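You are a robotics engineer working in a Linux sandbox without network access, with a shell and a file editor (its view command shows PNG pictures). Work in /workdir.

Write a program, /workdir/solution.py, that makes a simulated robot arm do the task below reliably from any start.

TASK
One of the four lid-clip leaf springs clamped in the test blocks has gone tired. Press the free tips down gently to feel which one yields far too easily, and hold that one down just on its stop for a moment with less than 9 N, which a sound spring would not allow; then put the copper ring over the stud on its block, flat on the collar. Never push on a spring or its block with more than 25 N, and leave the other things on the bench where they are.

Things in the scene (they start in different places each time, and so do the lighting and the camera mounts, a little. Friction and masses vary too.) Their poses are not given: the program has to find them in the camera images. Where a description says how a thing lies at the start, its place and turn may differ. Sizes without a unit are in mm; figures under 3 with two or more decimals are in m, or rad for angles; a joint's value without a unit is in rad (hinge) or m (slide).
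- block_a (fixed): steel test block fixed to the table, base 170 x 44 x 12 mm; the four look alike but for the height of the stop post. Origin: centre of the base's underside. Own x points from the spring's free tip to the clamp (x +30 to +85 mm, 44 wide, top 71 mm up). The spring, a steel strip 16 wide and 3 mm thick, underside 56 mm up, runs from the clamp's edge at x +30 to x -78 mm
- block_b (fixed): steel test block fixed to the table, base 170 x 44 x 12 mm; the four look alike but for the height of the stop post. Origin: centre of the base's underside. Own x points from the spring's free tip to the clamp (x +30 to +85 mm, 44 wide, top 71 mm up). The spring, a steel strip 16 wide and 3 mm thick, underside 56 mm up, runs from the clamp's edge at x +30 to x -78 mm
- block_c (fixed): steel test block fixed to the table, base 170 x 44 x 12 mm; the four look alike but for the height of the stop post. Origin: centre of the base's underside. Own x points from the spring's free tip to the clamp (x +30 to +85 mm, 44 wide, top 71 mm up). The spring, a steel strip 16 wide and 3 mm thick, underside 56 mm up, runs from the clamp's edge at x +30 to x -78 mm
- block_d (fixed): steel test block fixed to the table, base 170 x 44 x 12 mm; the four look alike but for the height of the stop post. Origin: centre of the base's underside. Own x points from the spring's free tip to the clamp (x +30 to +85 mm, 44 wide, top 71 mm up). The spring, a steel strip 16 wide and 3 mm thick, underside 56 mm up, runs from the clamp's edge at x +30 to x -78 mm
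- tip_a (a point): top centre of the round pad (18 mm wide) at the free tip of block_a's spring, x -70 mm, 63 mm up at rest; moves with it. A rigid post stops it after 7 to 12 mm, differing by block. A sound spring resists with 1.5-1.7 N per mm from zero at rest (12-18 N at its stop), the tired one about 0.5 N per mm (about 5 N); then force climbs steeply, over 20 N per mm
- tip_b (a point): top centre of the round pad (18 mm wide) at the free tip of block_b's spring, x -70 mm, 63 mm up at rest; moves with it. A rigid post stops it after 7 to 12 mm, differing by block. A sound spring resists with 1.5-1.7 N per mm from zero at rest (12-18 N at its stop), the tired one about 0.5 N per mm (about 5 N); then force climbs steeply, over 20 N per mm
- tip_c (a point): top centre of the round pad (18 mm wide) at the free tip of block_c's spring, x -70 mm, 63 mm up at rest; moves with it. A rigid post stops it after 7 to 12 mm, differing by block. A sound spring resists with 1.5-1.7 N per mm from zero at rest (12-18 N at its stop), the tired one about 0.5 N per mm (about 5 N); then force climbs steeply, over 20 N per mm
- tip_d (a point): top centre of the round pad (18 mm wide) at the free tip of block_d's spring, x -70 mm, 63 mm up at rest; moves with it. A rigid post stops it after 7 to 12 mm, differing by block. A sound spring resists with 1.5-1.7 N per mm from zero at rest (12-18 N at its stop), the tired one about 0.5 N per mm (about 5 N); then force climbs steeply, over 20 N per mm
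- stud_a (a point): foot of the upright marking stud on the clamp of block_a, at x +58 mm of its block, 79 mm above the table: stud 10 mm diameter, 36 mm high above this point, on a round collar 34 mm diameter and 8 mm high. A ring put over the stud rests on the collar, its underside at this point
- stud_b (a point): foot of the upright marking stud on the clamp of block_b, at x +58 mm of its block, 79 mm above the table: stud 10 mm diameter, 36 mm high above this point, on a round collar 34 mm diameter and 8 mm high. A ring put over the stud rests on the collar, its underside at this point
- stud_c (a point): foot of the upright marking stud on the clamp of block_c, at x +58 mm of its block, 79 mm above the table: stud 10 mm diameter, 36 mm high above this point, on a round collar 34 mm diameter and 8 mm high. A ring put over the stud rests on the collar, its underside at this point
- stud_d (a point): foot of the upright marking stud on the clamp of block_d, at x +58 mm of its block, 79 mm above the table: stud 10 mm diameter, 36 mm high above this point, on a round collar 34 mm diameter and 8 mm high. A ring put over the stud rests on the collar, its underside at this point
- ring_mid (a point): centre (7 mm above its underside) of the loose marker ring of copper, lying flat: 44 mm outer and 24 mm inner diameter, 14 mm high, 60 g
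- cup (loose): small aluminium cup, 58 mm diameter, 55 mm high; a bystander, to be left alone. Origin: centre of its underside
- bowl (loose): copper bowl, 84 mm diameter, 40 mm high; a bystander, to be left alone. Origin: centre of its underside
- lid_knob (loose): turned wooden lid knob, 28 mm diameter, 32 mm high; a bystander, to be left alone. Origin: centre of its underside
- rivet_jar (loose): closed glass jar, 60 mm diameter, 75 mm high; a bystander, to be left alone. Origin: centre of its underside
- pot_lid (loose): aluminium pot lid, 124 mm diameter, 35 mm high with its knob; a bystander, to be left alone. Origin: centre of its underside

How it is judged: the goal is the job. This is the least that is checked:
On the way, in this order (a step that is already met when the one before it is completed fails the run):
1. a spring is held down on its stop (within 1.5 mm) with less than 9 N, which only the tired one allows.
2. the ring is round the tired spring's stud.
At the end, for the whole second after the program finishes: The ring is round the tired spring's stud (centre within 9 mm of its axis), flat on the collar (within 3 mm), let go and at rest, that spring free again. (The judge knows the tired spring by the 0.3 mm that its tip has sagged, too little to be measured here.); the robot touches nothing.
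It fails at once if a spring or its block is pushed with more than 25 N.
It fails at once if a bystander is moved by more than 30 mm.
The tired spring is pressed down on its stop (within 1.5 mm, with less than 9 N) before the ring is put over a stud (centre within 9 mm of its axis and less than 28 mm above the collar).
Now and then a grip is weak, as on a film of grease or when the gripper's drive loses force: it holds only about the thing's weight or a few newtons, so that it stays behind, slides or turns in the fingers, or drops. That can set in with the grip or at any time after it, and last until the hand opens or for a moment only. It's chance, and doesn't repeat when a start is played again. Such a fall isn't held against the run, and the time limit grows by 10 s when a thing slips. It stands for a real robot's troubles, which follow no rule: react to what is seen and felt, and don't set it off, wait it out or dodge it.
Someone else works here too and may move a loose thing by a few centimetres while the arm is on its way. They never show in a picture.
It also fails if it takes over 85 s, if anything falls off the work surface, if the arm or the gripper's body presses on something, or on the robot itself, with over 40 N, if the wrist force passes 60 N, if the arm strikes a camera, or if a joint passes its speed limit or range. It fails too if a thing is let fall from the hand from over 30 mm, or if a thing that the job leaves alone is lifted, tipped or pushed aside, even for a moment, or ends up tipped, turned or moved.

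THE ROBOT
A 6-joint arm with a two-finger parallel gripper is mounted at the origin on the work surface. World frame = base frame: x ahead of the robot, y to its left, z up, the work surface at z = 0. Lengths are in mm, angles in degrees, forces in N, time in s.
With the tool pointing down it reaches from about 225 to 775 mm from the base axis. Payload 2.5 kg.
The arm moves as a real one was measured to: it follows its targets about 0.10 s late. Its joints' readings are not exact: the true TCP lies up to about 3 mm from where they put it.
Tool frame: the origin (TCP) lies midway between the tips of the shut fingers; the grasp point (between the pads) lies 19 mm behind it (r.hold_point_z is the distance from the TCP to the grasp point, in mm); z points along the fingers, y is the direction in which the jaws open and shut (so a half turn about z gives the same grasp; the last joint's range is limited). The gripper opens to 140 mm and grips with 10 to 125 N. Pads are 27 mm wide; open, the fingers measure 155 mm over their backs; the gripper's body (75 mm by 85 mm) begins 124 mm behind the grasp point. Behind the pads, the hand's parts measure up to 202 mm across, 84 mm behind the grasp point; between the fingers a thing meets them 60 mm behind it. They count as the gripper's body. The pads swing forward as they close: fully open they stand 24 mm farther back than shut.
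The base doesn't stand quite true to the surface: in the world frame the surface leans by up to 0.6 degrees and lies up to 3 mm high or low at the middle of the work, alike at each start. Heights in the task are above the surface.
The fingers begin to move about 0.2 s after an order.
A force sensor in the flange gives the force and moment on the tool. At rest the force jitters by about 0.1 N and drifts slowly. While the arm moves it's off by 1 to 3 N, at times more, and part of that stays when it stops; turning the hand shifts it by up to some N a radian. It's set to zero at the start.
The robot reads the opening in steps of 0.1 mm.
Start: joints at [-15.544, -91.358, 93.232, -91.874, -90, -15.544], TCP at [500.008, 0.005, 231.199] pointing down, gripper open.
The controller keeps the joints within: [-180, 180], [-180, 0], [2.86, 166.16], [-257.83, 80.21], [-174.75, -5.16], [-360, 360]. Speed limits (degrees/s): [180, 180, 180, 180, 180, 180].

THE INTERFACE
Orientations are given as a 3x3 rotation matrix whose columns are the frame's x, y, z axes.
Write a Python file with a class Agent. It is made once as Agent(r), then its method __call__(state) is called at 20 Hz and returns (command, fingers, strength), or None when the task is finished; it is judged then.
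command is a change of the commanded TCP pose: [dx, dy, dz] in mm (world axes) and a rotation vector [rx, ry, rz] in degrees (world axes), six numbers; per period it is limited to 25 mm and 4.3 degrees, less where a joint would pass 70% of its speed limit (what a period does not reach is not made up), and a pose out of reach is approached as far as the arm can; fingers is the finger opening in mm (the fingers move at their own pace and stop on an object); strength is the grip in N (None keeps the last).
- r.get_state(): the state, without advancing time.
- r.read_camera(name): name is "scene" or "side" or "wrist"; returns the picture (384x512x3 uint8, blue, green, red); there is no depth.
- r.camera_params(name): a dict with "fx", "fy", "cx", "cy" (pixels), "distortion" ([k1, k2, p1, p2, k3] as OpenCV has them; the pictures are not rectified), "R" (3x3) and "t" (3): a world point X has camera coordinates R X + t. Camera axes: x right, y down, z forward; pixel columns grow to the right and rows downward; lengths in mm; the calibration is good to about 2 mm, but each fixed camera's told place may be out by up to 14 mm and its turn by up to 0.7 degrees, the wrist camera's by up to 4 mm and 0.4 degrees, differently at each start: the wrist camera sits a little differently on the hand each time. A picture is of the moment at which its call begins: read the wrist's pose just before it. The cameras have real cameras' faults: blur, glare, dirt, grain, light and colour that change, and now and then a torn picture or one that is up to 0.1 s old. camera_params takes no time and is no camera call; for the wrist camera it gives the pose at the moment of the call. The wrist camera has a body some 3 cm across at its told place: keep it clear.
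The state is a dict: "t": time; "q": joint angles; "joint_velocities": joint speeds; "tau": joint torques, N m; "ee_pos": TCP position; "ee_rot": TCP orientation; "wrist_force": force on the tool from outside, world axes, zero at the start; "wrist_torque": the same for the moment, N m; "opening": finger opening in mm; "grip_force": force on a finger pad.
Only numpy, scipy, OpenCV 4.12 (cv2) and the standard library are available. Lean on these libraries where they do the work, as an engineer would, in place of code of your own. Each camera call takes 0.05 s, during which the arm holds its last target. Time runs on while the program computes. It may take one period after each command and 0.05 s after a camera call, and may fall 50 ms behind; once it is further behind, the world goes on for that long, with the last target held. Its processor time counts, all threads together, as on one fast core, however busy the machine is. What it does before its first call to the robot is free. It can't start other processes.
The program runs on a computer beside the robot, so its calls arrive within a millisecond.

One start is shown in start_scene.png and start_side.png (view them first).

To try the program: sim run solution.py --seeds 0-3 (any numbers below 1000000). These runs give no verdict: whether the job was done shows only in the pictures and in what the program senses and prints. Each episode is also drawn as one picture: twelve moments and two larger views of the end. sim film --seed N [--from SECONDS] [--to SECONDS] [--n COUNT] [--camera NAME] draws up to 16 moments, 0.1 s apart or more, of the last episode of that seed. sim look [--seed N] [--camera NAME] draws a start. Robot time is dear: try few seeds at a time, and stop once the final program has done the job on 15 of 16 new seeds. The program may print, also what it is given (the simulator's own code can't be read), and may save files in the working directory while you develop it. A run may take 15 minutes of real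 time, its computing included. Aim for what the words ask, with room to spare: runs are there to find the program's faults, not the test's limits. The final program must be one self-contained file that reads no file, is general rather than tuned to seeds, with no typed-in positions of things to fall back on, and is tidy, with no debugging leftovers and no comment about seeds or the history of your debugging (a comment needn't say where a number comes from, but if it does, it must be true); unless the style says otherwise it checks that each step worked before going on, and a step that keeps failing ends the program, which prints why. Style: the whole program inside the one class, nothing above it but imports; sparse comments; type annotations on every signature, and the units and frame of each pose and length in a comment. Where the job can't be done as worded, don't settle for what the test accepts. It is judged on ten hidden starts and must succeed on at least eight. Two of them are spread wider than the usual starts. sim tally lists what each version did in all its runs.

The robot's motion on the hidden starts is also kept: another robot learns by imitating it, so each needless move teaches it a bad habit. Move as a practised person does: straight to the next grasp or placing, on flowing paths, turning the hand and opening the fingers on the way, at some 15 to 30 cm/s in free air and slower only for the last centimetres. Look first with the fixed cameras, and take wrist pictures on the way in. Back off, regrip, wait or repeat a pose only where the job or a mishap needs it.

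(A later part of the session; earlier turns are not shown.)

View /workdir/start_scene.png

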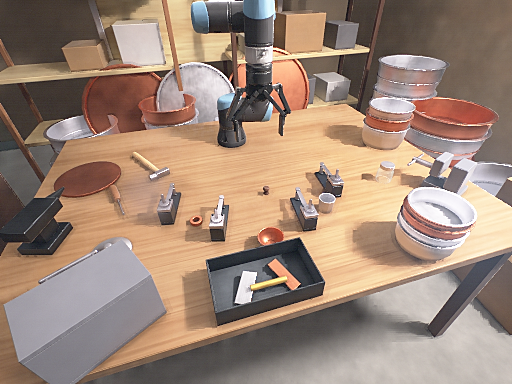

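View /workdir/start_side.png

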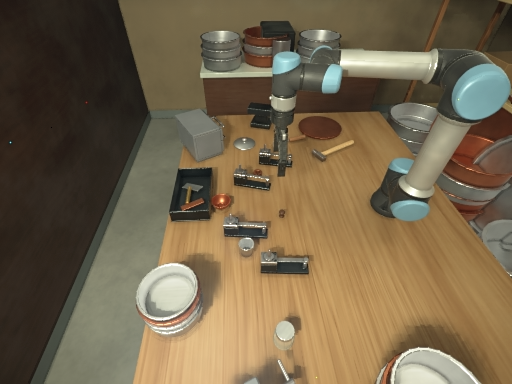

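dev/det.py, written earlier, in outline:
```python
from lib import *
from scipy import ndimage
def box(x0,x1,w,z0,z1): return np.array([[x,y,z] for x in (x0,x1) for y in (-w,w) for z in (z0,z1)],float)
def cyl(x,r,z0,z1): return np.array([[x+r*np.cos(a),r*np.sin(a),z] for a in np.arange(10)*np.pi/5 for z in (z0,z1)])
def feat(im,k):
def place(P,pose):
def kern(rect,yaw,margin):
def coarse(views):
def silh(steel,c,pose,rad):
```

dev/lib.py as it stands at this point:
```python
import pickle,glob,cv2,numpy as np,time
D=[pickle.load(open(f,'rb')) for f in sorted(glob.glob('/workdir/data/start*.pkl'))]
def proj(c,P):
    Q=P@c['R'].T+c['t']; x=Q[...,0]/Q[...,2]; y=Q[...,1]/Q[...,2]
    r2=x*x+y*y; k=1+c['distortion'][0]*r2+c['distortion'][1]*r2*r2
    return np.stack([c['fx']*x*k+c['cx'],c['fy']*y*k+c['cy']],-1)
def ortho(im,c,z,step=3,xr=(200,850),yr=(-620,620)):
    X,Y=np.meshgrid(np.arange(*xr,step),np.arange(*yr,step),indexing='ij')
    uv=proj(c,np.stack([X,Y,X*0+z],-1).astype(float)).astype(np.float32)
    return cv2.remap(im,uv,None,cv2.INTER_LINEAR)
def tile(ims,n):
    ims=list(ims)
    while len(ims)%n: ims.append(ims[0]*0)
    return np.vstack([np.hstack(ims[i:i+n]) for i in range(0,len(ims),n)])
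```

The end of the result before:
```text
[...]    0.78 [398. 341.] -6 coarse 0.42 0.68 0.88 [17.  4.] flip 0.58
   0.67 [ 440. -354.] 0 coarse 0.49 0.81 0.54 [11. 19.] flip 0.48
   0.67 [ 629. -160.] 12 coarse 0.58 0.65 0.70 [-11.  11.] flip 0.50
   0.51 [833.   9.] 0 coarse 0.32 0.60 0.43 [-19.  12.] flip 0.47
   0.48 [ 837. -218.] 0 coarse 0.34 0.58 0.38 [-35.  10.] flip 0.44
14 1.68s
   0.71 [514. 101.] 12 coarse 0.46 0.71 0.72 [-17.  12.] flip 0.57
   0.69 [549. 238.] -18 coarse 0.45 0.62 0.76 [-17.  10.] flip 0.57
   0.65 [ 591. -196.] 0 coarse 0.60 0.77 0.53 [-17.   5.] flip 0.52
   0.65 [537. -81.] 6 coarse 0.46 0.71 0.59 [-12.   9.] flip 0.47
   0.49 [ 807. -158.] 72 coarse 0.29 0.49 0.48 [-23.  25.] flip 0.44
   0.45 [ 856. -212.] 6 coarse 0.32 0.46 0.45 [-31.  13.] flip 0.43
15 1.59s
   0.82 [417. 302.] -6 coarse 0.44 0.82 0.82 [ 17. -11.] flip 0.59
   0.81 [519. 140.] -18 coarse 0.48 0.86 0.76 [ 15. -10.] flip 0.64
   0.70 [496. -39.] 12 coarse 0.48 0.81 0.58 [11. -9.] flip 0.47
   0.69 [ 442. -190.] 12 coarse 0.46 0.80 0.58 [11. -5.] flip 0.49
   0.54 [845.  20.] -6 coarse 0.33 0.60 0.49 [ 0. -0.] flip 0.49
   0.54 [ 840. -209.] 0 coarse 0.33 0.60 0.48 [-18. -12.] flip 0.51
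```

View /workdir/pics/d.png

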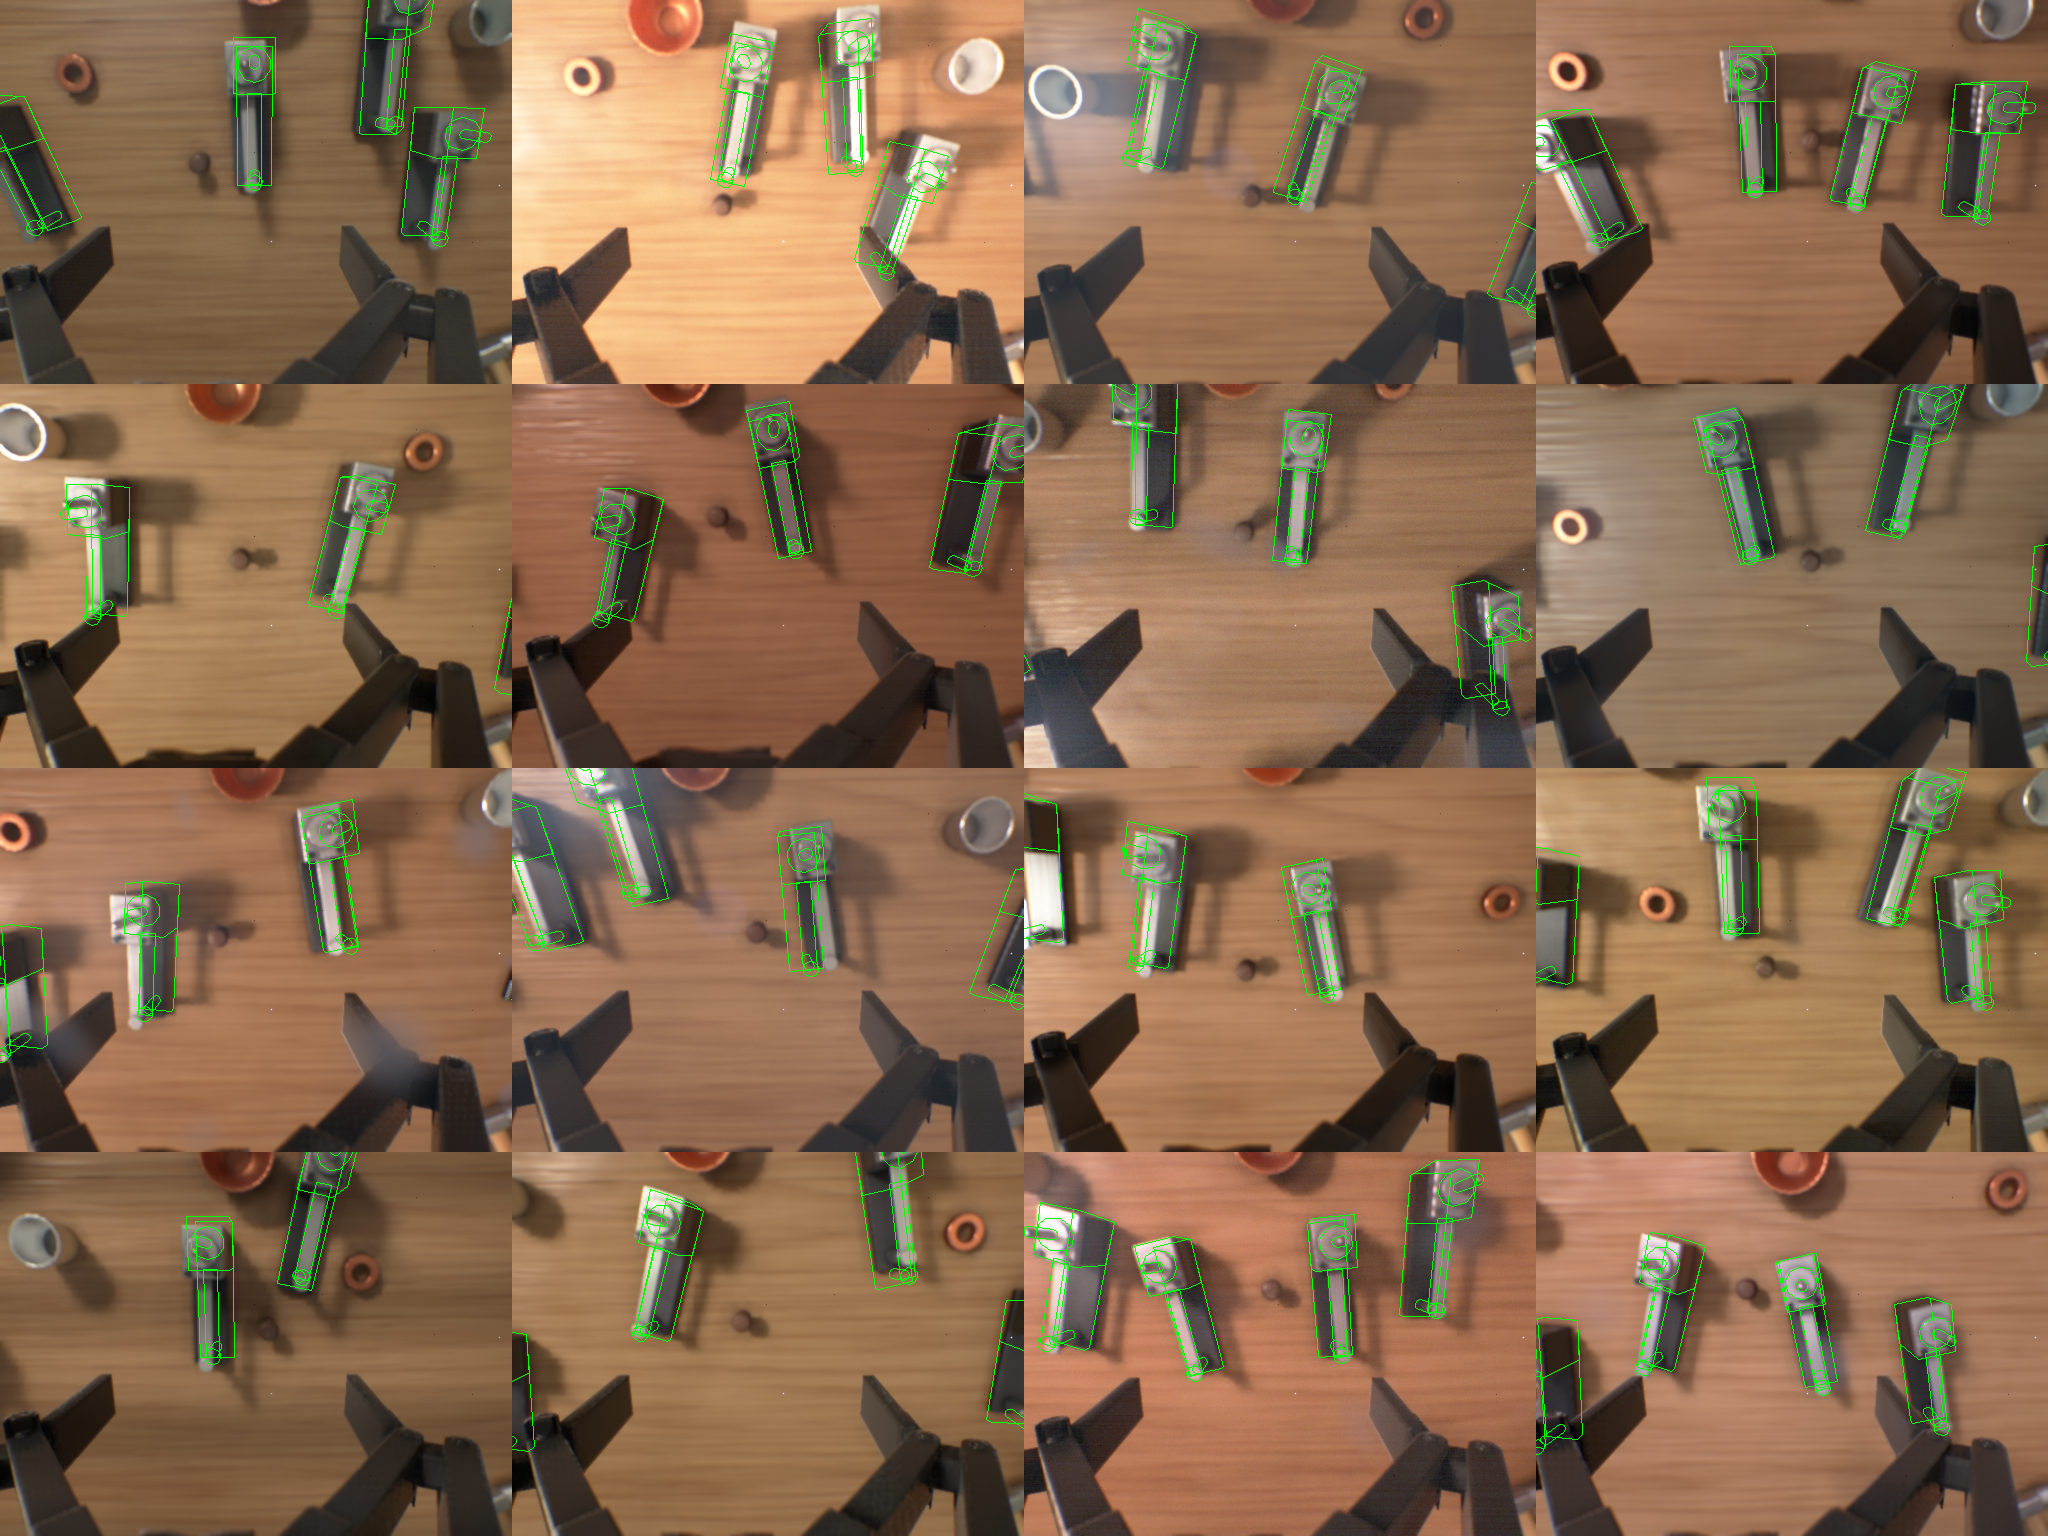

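```bash
cd /workdir/dev; cat > t.py <<'E'
from det import *
d=D[0]; c=d['wrist'][1]; st,red,l=feat(d['wrist'][0],41)
for p in ([563,-15,0],[493,-242,0],[629,-172,0],[504,273,.31]):
    r=max([(silh(st,c,[p[0],p[1],p[2]+y],25),p[2]+y) for y in np.radians(np.arange(-6,7))],key=lambda r:r[0][0])
    print(r, place(np.array([[-70.,0,63],[58,0,79]]),[*r[0][1],r[1]]))
K_=np.array([[c['fx'],0,c['cx']],[0,c['fy'],c['cy']],[0,0,1]])
ray=c['R'].T@np.r_[cv2.undistortPoints(np.array([[[74.,72.5]]]),K_,c['distortion']).ravel(),1]
o=-c['R'].T@c['t']; print(o+ray*(12-o[2])/ray[2])
E
python3 t.py
```

```text
((0.9501525163650513, array([559.55599673,  -7.96011136])), np.float64(0.05235987755982989)) [[489.6519293  -11.6236283   63.        ]
 [617.47650975  -4.9246259   79.        ]]
((0.8602333664894104, array([ 487.97361209, -236.4111487 ])), np.float64(-0.017453292519943295)) [[ 417.98427343 -235.18948025   63.        ]
 [ 545.96477841 -237.42338827   79.        ]]
((0.6455076336860657, array([ 626.83207612, -166.49036761])), np.float64(-0.06981317007977318)) [[ 557.0025926  -161.60741445   63.        ]
 [ 684.69079104 -170.53624309   79.        ]]
((0.5466275811195374, array([495.2853513 , 279.39955696])), np.float64(0.20528024488034022)) [[426.75507848 265.13064995  63.        ]
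 [552.06757735 291.22236563  79.        ]]
[619.48334976 205.66083001  12.        ]
```

```bash
cd /workdir/dev; cat > ex.py <<'E'
import numpy as np, cv2, pickle, time
class Agent:
    def __init__(s, r):
        s.r=r; s.st=r.get_state(); s.p=s.st['ee_pos'].copy(); s.f=0.; s.g=s.run(); s.log=[]; s.pics=[]; s.tag='a'; s.gr=20
    def snap(s):
        st=s.r.get_state(); c=s.r.camera_params('wrist'); im=s.r.read_camera('wrist'); s.pics.append((s.tag,st,c,im))
    def go(s,g,T,every=0):
        g=np.array(g,float); a=s.p.copy(); t0=s.st['t']; i=0
        while True:
            u=min(1,(s.st['t']+.05-t0)/T); yield a+(g-a)*(u**3*(10-15*u+6*u*u))
            i+=1
            if every and i%every==0: s.snap(); s.st=s.r.get_state()
            if u>=1: break
    def wait(s,n):
        for i in range(n): yield s.p.copy()
    def press(s,xy,tag):
        s.tag=tag+'go'
        yield from s.go([*xy,135],1.6,4)
        yield from s.go([*xy,72],.9,3)
        yield from s.wait(6); s.snap()
        s.tag=tag; f0=s.st['wrist_force'][2]
        while s.st['wrist_force'][2]-f0<7.0 and s.p[2]>44:
            f=s.st['wrist_force'][2]-f0
            yield s.p-[0,0,.4 if f<3 else .1]
        yield from s.wait(12); s.snap()
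        s.tag=tag+'up'
        yield from s.go([*xy,135],.9)
    def run(s):
        yield from s.press([418,-235.2],'p1')
        yield from s.press([557,-161.6],'p2')
        yield from s.press([489.7,-11.6],'p3')
        s.tag='ring'; s.f=76
        yield from s.go([619.5,205.7,135],1.5,4)
        yield from s.go([619.5,205.7,14],1.3,3)
        yield from s.wait(6); s.snap(); f0=s.st['wrist_force'][2]; s.tag='table'
        while s.st['wrist_force'][2]-f0<2.0 and s.p[2]>-12: yield s.p-[0,0,.2]
        yield from s.wait(8)
        yield from s.go(s.p+[0,0,7],.4); s.f=0; s.tag='close'
        yield from s.wait(25); s.snap(); s.tag='lift'
        yield from s.go([619.5,205.7,135],1.1,4)
        yield from s.go([617.5,-4.9,135],1.4,4)
        yield from s.wait(6); s.snap(); s.tag='down'
        yield from s.go([617.5,-4.9,122],.4); yield from s.wait(5); s.snap(); f0=s.st['wrist_force'][2]
        while s.st['wrist_force'][2]-f0<2.0 and s.p[2]>65: yield s.p-[0,0,.4]
        yield from s.wait(10); s.snap(); s.f=76; s.tag='open'
        yield from s.wait(15); s.snap()
        yield from s.go([617.5,-4.9,150],.9,3)
    def __call__(s, st):
        s.st=st
        try: q=next(s.g)
        except StopIteration:
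            pickle.dump((s.log,s.pics),open('/workdir/data/ex0.pkl','wb')); return None
        d=np.clip(q-s.p,-25,25); s.p=s.p+d; s.log.append((s.tag,st,s.p.copy(),s.f))
        return np.r_[d,0,0,0],s.f,s.gr
E
cd ..; sim run dev/ex.py --seeds 0; cd dev; cat > t.py <<'E'
from lib import *
log,pics=pickle.load(open('../data/ex0.pkl','rb'))
np.set_printoptions(precision=2,suppress=True,linewidth=200)
for tag,st,p,f in log:
    if tag in('p2go','p2up','p3go','p3up','ring'): continue
    print(tag,'%.2f'%st['t'],p,st['ee_pos'],st['wrist_force'],'%.1f %.1f'%(st['opening'],st['grip_force']))
ims=[]
for tag,st,c,im in pics:
    im=im.copy(); u=proj(c,st['ee_pos']); cv2.circle(im,tuple(u.astype(int)),2,(0,255,0)); cv2.putText(im,'%s %.2f z%.0f'%(tag,st['t'],st['ee_pos'][2]),(5,20),0,.6,(0,255,0)); ims.append(im)
print(len(ims))
cv2.imwrite('../pics/e1.png',tile(ims[:16],4)); cv2.imwrite('../pics/e2.png',tile(ims[-32::2],4))
E
python3 t.py > ex0.txt; wc ex0.txt; head -150 ex0.txt
```

```text
seed 0: ran (43.0 s)
  peaks (forces smoothed over 0.04 s; joint_speed as a share of its limit): {'wrist_N': 5.79, 'joint_speed': 0.22}
seed 0 drawn, picture: /workdir/pics/film_17_0.png
1 run
  589  8458 49345 ex0.txt
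p1go 0.00 [499.98  -0.07 231.17] [500.01   0.   231.2 ] [0. 0. 0.] 140.0 0.0
p1go 0.05 [499.83  -0.52 230.99] [500.01  -0.01 231.2 ] [-0.01  0.    0.03] 140.0 0.0
p1go 0.10 [499.42  -1.68 230.51] [499.99  -0.08 231.17] [-0.    0.04  0.13] 140.0 0.0
p1go 0.15 [498.69  -3.77 229.65] [499.9   -0.34 231.07] [0.09 0.49 0.13] 140.0 0.0
p1go 0.20 [496.01 -11.47 226.51] [499.65  -1.08 230.77] [-0.42  0.81  0.12] 140.0 0.0
p1go 0.30 [493.99 -17.25 224.14] [498.7   -3.71 229.63] [0.29 1.95 0.53] 117.6 0.0
p1go 0.35 [491.52 -24.35 221.24] [497.49  -7.54 228.19] [0.29 2.11 0.87] 105.1 0.0
p1go 0.40 [488.59 -32.73 217.81] [495.56 -13.   225.91] [-0.39  0.79  0.55] 92.6 0.0
p1go 0.45 [481.51 -53.05 209.5 ] [493.33 -19.42 223.27] [0.49 0.97 0.63] 80.1 0.0
p1go 0.55 [477.44 -64.73 204.72] [489.02 -31.69 218.21] [1.2  5.15 0.48] 55.2 0.0
p1go 0.60 [473.09 -77.21 199.62] [485.7  -42.33 214.18] [-0.46  0.69  0.63] 42.7 0.0
p1go 0.65 [468.51 -90.32 194.26] [481.1  -55.12 208.75] [-0.47  1.39 -0.  ] 30.2 0.0
p1go 0.70 [ 459.   -115.32  183.1 ] [476.64 -67.79 203.5 ] [-0.96  0.33  0.05] 17.7 0.0
p1go 0.80 [ 454.21 -131.35  177.48] [469.36 -87.98 195.08] [0.75 4.62 1.04] 0.1 0.0
p1go 0.85 [ 449.49 -144.88  171.94] [ 465.28 -100.43  190.14] [0.62 0.55 0.96] 0.0 0.0
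p1go 0.90 [ 444.92 -157.98  166.58] [ 459.92 -115.74  183.81] [-0.83 -0.86 -0.68] 0.0 0.0
p1go 0.95 [ 436.5  -182.15  156.7 ] [ 454.84 -130.53  177.85] [-0.77 -1.2  -0.94] 0.0 0.0
p1go 1.05 [ 432.76 -192.86  152.32] [ 447.12 -152.06  168.97] [0.97 4.43 1.39] 0.0 0.0
p1go 1.10 [ 429.41 -202.47  148.39] [ 443.26 -164.52  164.27] [ 0.22  0.04 -0.01] 0.0 0.0
p1go 1.15 [ 426.49 -210.85  144.96] [ 438.5  -177.59  158.74] [ 0.11 -0.84 -0.68] 0.0 0.0
p1go 1.20 [ 422.   -223.73  139.69] [ 434.45 -188.76  154.07] [ 0.49  0.25 -0.89] 0.0 0.0
p1go 1.30 [ 420.44 -228.2   137.86] [ 429.09 -203.49  147.95] [-0.32  2.18  0.58] 0.0 0.0
p1go 1.35 [ 419.32 -231.42  136.54] [ 426.76 -210.89  145.16] [-0.56  0.05 -1.14] 0.0 0.0
p1go 1.40 [ 418.58 -233.52  135.69] [ 424.27 -217.75  142.3 ] [-0.37  0.21 -1.06] 0.0 0.0
p1go 1.45 [ 418.02 -235.13  135.03] [ 422.48 -222.53  140.29] [-0.39 -1.2  -0.4 ] 0.0 0.0
p1go 1.55 [ 418.  -235.2  135. ] [ 420.77 -227.28  138.27] [-0.16  0.35 -0.03] 0.0 0.0
p1go 1.60 [ 418.  -235.2  134.9] [ 420.4  -228.51  137.83] [-0.18  0.46 -0.22] 0.0 0.0
p1go 1.65 [ 418.   -235.2   134.27] [ 420.15 -229.22  137.53] [ 0.18  0.44 -0.  ] 0.0 0.0
p1go 1.70 [ 418.   -235.2   132.76] [ 420.07 -229.52  137.36] [ 0.09  0.28 -0.07] 0.0 0.0
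p1go 1.75 [ 418.  -235.2  126.5] [ 420.08 -229.63  136.98] [ 0.36  0.61 -0.06] 0.0 0.0
p1go 1.85 [ 418.   -235.2   121.78] [ 420.1  -229.66  135.16] [0.34 0.41 1.23] 0.0 0.0
p1go 1.90 [ 418.  -235.2  116.2] [ 420.28 -229.83  132.26] [0.41 0.05 0.88] 0.0 0.0
p1go 1.95 [ 418.  -235.2  103.5] [ 420.21 -229.77  127.73] [0.8  0.34 0.12] 0.0 0.0
p1go 2.05 [ 418.   -235.2    96.99] [ 420.04 -229.61  119.28] [0.41 0.37 2.33] 0.0 0.0
p1go 2.10 [ 418.  -235.2   90.8] [ 420.45 -229.98  113.02] [-0.17 -0.06  1.21] 0.0 0.0
p1go 2.15 [ 418.  -235.2   80.5] [ 420.19 -229.74  105.18] [-0.61  0.78 -0.99] 0.0 0.0
p1go 2.25 [ 418.   -235.2    76.81] [ 419.9  -229.47   94.27] [-0.29  0.34  1.98] 0.0 0.0
p1go 2.30 [ 418.   -235.2    74.24] [ 420.25 -229.81   88.86] [-0.08  0.77  0.45] 0.0 0.0
p1go 2.35 [ 418.  -235.2   72.1] [ 420.01 -229.58   83.15] [ 0.02  0.01 -1.44] 0.0 0.0
p1go 2.45 [ 418.  -235.2   72. ] [ 419.88 -229.46   77.32] [-0.26  0.55 -0.16] 0.0 0.0
p1go 2.50 [ 418.  -235.2   72. ] [ 420.02 -229.59   75.9 ] [-0.22 -0.04 -0.47] 0.0 0.0
p1go 2.55 [ 418.  -235.2   72. ] [ 419.97 -229.54   74.88] [-0.1   0.02 -0.44] 0.0 0.0
p1go 2.65 [ 418.  -235.2   72. ] [ 420.02 -229.59   74.42] [ 0.27  0.1  -0.07] 0.0 0.0
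p1go 2.70 [ 418.  -235.2   72. ] [ 420.03 -229.6    74.4 ] [ 0.13  0.23 -0.04] 0.0 0.0
p1go 2.75 [ 418.  -235.2   72. ] [ 420.05 -229.61   74.41] [-0.1   0.09 -0.  ] 0.0 0.0
p1go 2.80 [ 418.  -235.2   72. ] [ 420.05 -229.62   74.41] [0.21 0.07 0.02] 0.0 0.0
p1go 2.85 [ 418.  -235.2   72. ] [ 420.05 -229.62   74.4 ] [-0.06  0.02 -0.01] 0.0 0.0
p1 2.90 [ 418.  -235.2   71.6] [ 420.05 -229.61   74.41] [0.23 0.01 0.02] 0.0 0.0
p1 3.00 [ 418.  -235.2   71.2] [ 420.06 -229.62   74.39] [ 0.08 -0.25  0.13] 0.0 0.0
p1 3.05 [ 418.  -235.2   70.8] [ 420.07 -229.64   74.22] [ 0.23 -0.05  0.14] 0.0 0.0
p1 3.10 [ 418.  -235.2   70.4] [ 420.07 -229.63   73.89] [0.36 0.37 0.07] 0.0 0.0
p1 3.15 [ 418.  -235.2   70. ] [ 420.06 -229.63   73.51] [ 0.29 -0.04 -0.35] 0.0 0.0
p1 3.20 [ 418.  -235.2   69.6] [ 420.06 -229.62   73.11] [ 0.01 -0.19  0.  ] 0.0 0.0
p1 3.25 [ 418.  -235.2   69.2] [ 420.05 -229.62   72.71] [ 0.21 -0.13  0.22] 0.0 0.0
p1 3.30 [ 418.  -235.2   68.8] [ 420.05 -229.61   72.31] [ 0.08 -0.01 -0.  ] 0.0 0.0
p1 3.35 [ 418.  -235.2   68.4] [ 420.05 -229.62   71.91] [-0.06 -0.16  0.32] 0.0 0.0
p1 3.40 [ 418.  -235.2   68. ] [ 420.06 -229.62   71.51] [-0.2  -0.06  0.24] 0.0 0.0
p1 3.45 [ 418.  -235.2   67.6] [ 420.06 -229.61   71.11] [-0.25  0.07  0.21] 0.0 0.0
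p1 3.50 [ 418.  -235.2   67.2] [ 420.05 -229.62   70.71] [-0.15  0.37  0.1 ] 0.0 0.0
p1 3.55 [ 418.  -235.2   66.8] [ 420.05 -229.61   70.31] [-0.17  0.09  0.06] 0.0 0.0
p1 3.60 [ 418.  -235.2   66.4] [ 420.05 -229.62   69.91] [-0.5   0.29 -0.14] 0.0 0.0
p1 3.65 [ 418.  -235.2   66. ] [ 420.06 -229.62   69.52] [-0.36  0.18 -0.09] 0.0 0.0
p1 3.70 [ 418.  -235.2   65.6] [ 420.05 -229.62   69.11] [-0.28  0.14  0.01] 0.0 0.0
p1 3.75 [ 418.  -235.2   65.2] [ 420.06 -229.62   68.72] [-0.18  0.25 -0.3 ] 0.0 0.0
p1 3.80 [ 418.  -235.2   64.8] [ 420.06 -229.62   68.31] [-0.13  0.04  0.02] 0.0 0.0
p1 3.85 [ 418.  -235.2   64.4] [ 420.05 -229.61   67.91] [-0.14  0.03  0.09] 0.0 0.0
p1 3.90 [ 418.  -235.2   64. ] [ 420.05 -229.61   67.51] [-0.11 -0.17 -0.2 ] 0.0 0.0
p1 3.95 [ 418.  -235.2   63.6] [ 420.05 -229.62   67.11] [-0.25  0.25 -0.03] 0.0 0.0
p1 4.00 [ 418.  -235.2   63.2] [ 420.06 -229.62   66.71] [-0.58  0.4   0.  ] 0.0 0.0
p1 4.05 [ 418.  -235.2   62.8] [ 420.05 -229.61   66.31] [-0.24  0.24  0.01] 0.0 0.0
p1 4.10 [ 418.  -235.2   62.4] [ 420.05 -229.61   65.91] [-0.21  0.12  0.09] 0.0 0.0
p1 4.15 [ 418.  -235.2   62. ] [ 420.05 -229.62   65.51] [-0.27  0.33  0.13] 0.0 0.0
p1 4.20 [ 418.  -235.2   61.6] [ 420.05 -229.62   65.11] [-0.07  0.27  0.3 ] 0.0 0.0
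p1 4.25 [ 418.  -235.2   61.2] [ 420.05 -229.61   64.71] [0.07 0.17 0.28] 0.0 0.0
p1 4.30 [ 418.  -235.2   60.8] [ 420.05 -229.62   64.31] [0.09 0.18 0.1 ] 0.0 0.0
p1 4.35 [ 418.  -235.2   60.4] [ 420.05 -229.62   63.91] [-0.09 -0.03 -0.2 ] 0.0 0.0
p1 4.40 [ 418.  -235.2   60. ] [ 420.05 -229.62   63.51] [-0.43  0.26 -0.02] 0.0 0.0
p1 4.45 [ 418.  -235.2   59.6] [ 420.05 -229.62   63.11] [-0.01  0.32 -0.28] 0.0 0.0
p1 4.50 [ 418.  -235.2   59.2] [ 420.06 -229.62   62.72] [ 0.06  0.13 -0.02] 0.0 0.0
p1 4.55 [ 418.  -235.2   58.8] [ 420.05 -229.62   62.31] [0.1  0.34 0.06] 0.0 0.0
p1 4.60 [ 418.  -235.2   58.4] [ 420.06 -229.62   61.91] [0.05 0.26 0.06] 0.0 0.0
p1 4.65 [ 418.  -235.2   58. ] [ 420.05 -229.62   61.51] [-0.05  0.16 -0.05] 0.0 0.0
p1 4.70 [ 418.  -235.2   57.6] [ 420.06 -229.62   61.11] [-0.34  0.13  0.2 ] 0.0 0.0
p1 4.75 [ 418.  -235.2   57.2] [ 420.05 -229.62   60.71] [-0.23 -0.17  0.35] 0.0 0.0
p1 4.80 [ 418.  -235.2   56.8] [ 420.05 -229.62   60.31] [-0.21  0.13 -0.13] 0.0 0.0
p1 4.85 [ 418.  -235.2   56.4] [ 420.06 -229.61   59.91] [-0.12 -0.16 -0.07] 0.0 0.0
p1 4.90 [ 418.  -235.2   56. ] [ 420.06 -229.62   59.52] [-0.05  0.1   0.02] 0.0 0.0
p1 4.95 [ 418.  -235.2   55.6] [ 420.06 -229.62   59.11] [-0.06  0.3  -0.11] 0.0 0.0
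p1 5.00 [ 418.  -235.2   55.2] [ 420.06 -229.62   58.71] [-0.2   0.07  0.01] 0.0 0.0
p1 5.05 [ 418.  -235.2   54.8] [ 420.05 -229.62   58.31] [-0.3   0.04  0.06] 0.0 0.0
p1 5.10 [ 418.  -235.2   54.4] [ 420.06 -229.62   57.91] [-0.38  0.08 -0.16] 0.0 0.0
p1 5.15 [ 418.  -235.2   54. ] [ 420.05 -229.62   57.51] [-0.62 -0.04 -0.18] 0.0 0.0
p1 5.20 [ 418.  -235.2   53.6] [ 420.06 -229.61   57.11] [-0.41 -0.21 -0.11] 0.0 0.0
p1 5.25 [ 418.  -235.2   53.2] [ 420.05 -229.61   56.71] [-0.37 -0.5   0.26] 0.0 0.0
p1 5.30 [ 418.  -235.2   52.8] [ 420.05 -229.61   56.31] [ 0.01  0.05 -0.03] 0.0 0.0
p1 5.35 [ 418.  -235.2   52.4] [ 420.05 -229.62   55.91] [-0.08  0.31  0.43] 0.0 0.0
p1 5.40 [ 418.  -235.2   52. ] [ 420.05 -229.61   55.51] [-0.32  0.35 -0.19] 0.0 0.0
p1 5.45 [ 418.  -235.2   51.6] [ 420.05 -229.61   55.11] [-0.24  0.01  0.26] 0.0 0.0
p1 5.50 [ 418.  -235.2   51.2] [ 420.06 -229.62   54.71] [-0.36 -0.1  -0.07] 0.0 0.0
p1 5.55 [ 418.  -235.2   50.8] [ 420.06 -229.62   54.32] [-0.05  0.04  0.47] 0.0 0.0
p1 5.60 [ 418.  -235.2   50.4] [ 420.05 -229.61   53.91] [-0.29 -0.08  0.09] 0.0 0.0
p1 5.65 [ 418.  -235.2   50. ] [ 420.06 -229.62   53.52] [-0.41  0.16  0.29] 0.0 0.0
p1 5.70 [ 418.  -235.2   49.6] [ 420.05 -229.62   53.11] [-0.24  0.02  0.1 ] 0.0 0.0
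p1 5.75 [ 418.  -235.2   49.2] [ 420.05 -229.62   52.71] [ 0.05 -0.11  0.14] 0.0 0.0
p1 5.80 [ 418.  -235.2   48.8] [ 420.06 -229.62   52.31] [-0.03  0.14  0.03] 0.0 0.0
p1 5.85 [ 418.  -235.2   48.4] [ 420.05 -229.62   51.91] [-0.02  0.13 -0.03] 0.0 0.0
p1 5.90 [ 418.  -235.2   48. ] [ 420.05 -229.62   51.51] [-0.01 -0.1   0.28] 0.0 0.0
p1 5.95 [ 418.  -235.2   47.6] [ 420.05 -229.62   51.11] [0.3 0.  0.1] 0.0 0.0
p1 6.00 [ 418.  -235.2   47.2] [ 420.06 -229.62   50.72] [0.34 0.28 0.31] 0.0 0.0
p1 6.05 [ 418.  -235.2   46.8] [ 420.05 -229.62   50.31] [-0.13  0.13  0.14] 0.0 0.0
p1 6.10 [ 418.  -235.2   46.4] [ 420.05 -229.62   49.91] [0.01 0.57 0.1 ] 0.0 0.0
p1 6.15 [ 418.  -235.2   46. ] [ 420.06 -229.61   49.51] [ 0.03  0.25 -0.03] 0.0 0.0
p1 6.20 [ 418.  -235.2   45.6] [ 420.05 -229.61   49.11] [0.06 0.23 0.11] 0.0 0.0
p1 6.25 [ 418.  -235.2   45.2] [ 420.06 -229.62   48.71] [-0.16  0.11  0.02] 0.0 0.0
p1 6.30 [ 418.  -235.2   44.8] [ 420.05 -229.61   48.31] [-0.2   0.04 -0.02] 0.0 0.0
p1 6.35 [ 418.  -235.2   44.4] [ 420.06 -229.62   47.91] [0.01 0.3  0.24] 0.0 0.0
p1 6.40 [ 418.  -235.2   44. ] [ 420.06 -229.62   47.51] [-0.01  0.12 -0.07] 0.0 0.0
p1 6.45 [ 418.  -235.2   44. ] [ 420.06 -229.62   47.11] [-0.05  0.31  0.07] 0.0 0.0
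p1 6.50 [ 418.  -235.2   44. ] [ 420.05 -229.61   46.73] [-0.18  0.26  0.03] 0.0 0.0
p1 6.55 [ 418.  -235.2   44. ] [ 420.03 -229.6    46.51] [-0.16  0.03  0.02] 0.0 0.0
p1 6.60 [ 418.  -235.2   44. ] [ 420.04 -229.6    46.43] [-0.06  0.1   0.17] 0.0 0.0
p1 6.65 [ 418.  -235.2   44. ] [ 420.05 -229.61   46.41] [-0.12  0.16  0.01] 0.0 0.0
p1 6.70 [ 418.  -235.2   44. ] [ 420.05 -229.61   46.41] [-0.07  0.23  0.17] 0.0 0.0
p1 6.75 [ 418.  -235.2   44. ] [ 420.05 -229.61   46.41] [0.07 0.33 0.36] 0.0 0.0
p1 6.80 [ 418.  -235.2   44. ] [ 420.06 -229.62   46.41] [-0.06  0.29  0.33] 0.0 0.0
p1 6.85 [ 418.  -235.2   44. ] [ 420.06 -229.62   46.41] [0.06 0.19 0.26] 0.0 0.0
p1 6.90 [ 418.  -235.2   44. ] [ 420.06 -229.62   46.41] [-0.24  0.06  0.33] 0.0 0.0
p1 6.95 [ 418.  -235.2   44. ] [ 420.06 -229.62   46.41] [-0.13  0.3   0.26] 0.0 0.0
p1 7.00 [ 418.  -235.2   44. ] [ 420.06 -229.62   46.41] [-0.1   0.47  0.16] 0.0 0.0
p1up 7.05 [ 418.   -235.2    44.14] [ 420.05 -229.61   46.4 ] [-0.01  0.13  0.21] 0.0 0.0
p1up 7.15 [ 418.   -235.2    47.23] [ 420.05 -229.61   46.42] [-0.16  0.21  0.02] 0.0 0.0
p1up 7.20 [ 418.   -235.2    50.95] [ 419.98 -229.55   46.61] [-0.07  0.38 -0.81] 0.0 0.0
p1up 7.25 [ 418.   -235.2    56.28] [ 419.89 -229.47   48.06] [-0.18  0.31 -1.48] 0.0 0.0
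p1up 7.30 [ 418.  -235.2   63.1] [ 419.89 -229.47   50.93] [-0.07 -0.13 -1.25] 0.0 0.0
p1up 7.35 [ 418.   -235.2    71.16] [ 419.89 -229.47   55.15] [ 0.47  0.06 -0.57] 0.0 0.0
p1up 7.40 [ 418.  -235.2   80.1] [ 419.9  -229.47   60.82] [-0.21  0.32 -0.27] 0.0 0.0
p1up 7.45 [ 418.  -235.2   89.5] [ 419.93 -229.51   67.86] [-0.29  0.86 -1.03] 0.0 0.0
p1up 7.50 [ 418.  -235.2   98.9] [ 419.99 -229.56   76.01] [-0.18  0.43 -0.35] 0.0 0.0
p1up 7.55 [ 418.   -235.2   107.84] [ 420.05 -229.62   84.92] [ 0.55  0.51 -0.64] 0.0 0.0
p1up 7.60 [ 418.  -235.2  115.9] [ 420.11 -229.67   94.17] [ 0.04  0.36 -0.75] 0.0 0.0
p1up 7.65 [ 418.   -235.2   122.72] [ 420.17 -229.73  103.31] [-0.73 -0.33 -0.14] 0.0 0.0
p1up 7.70 [ 418.   -235.2   128.05] [ 420.21 -229.76  111.9 ] [-0.21  0.57 -0.34] 0.0 0.0
p1up 7.75 [ 418.   -235.2   131.77] [ 420.24 -229.8   119.55] [-0.68  0.3   0.76] 0.0 0.0
p1up 7.80 [ 418.   -235.2   133.95] [ 420.26 -229.81  125.92] [0.14 0.64 0.72] 0.0 0.0
p1up 7.85 [ 418.   -235.2   134.86] [ 420.26 -229.81  130.82] [0.36 0.21 0.93] 0.0 0.0
p1up 7.90 [ 418.  -235.2  135. ] [ 420.25 -229.8   134.19] [-0.06  0.7   0.89] 0.0 0.0
p2 10.75 [ 557.  -161.6   71.6] [ 559.05 -156.02   74.4 ] [-0.33  0.39  0.13] 0.0 0.0
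p2 10.85 [ 557.  -161.6   71.2] [ 559.06 -156.02   74.39] [-0.2   0.28  0.17] 0.0 0.0
p2 10.90 [ 557.  -161.6   70.8] [ 559.08 -156.03   74.22] [0.04 0.31 0.33] 0.0 0.0
p2 10.95 [ 557.  -161.6   70.4] [ 559.07 -156.03   73.9 ] [0.03 0.21 0.06] 0.0 0.0
```

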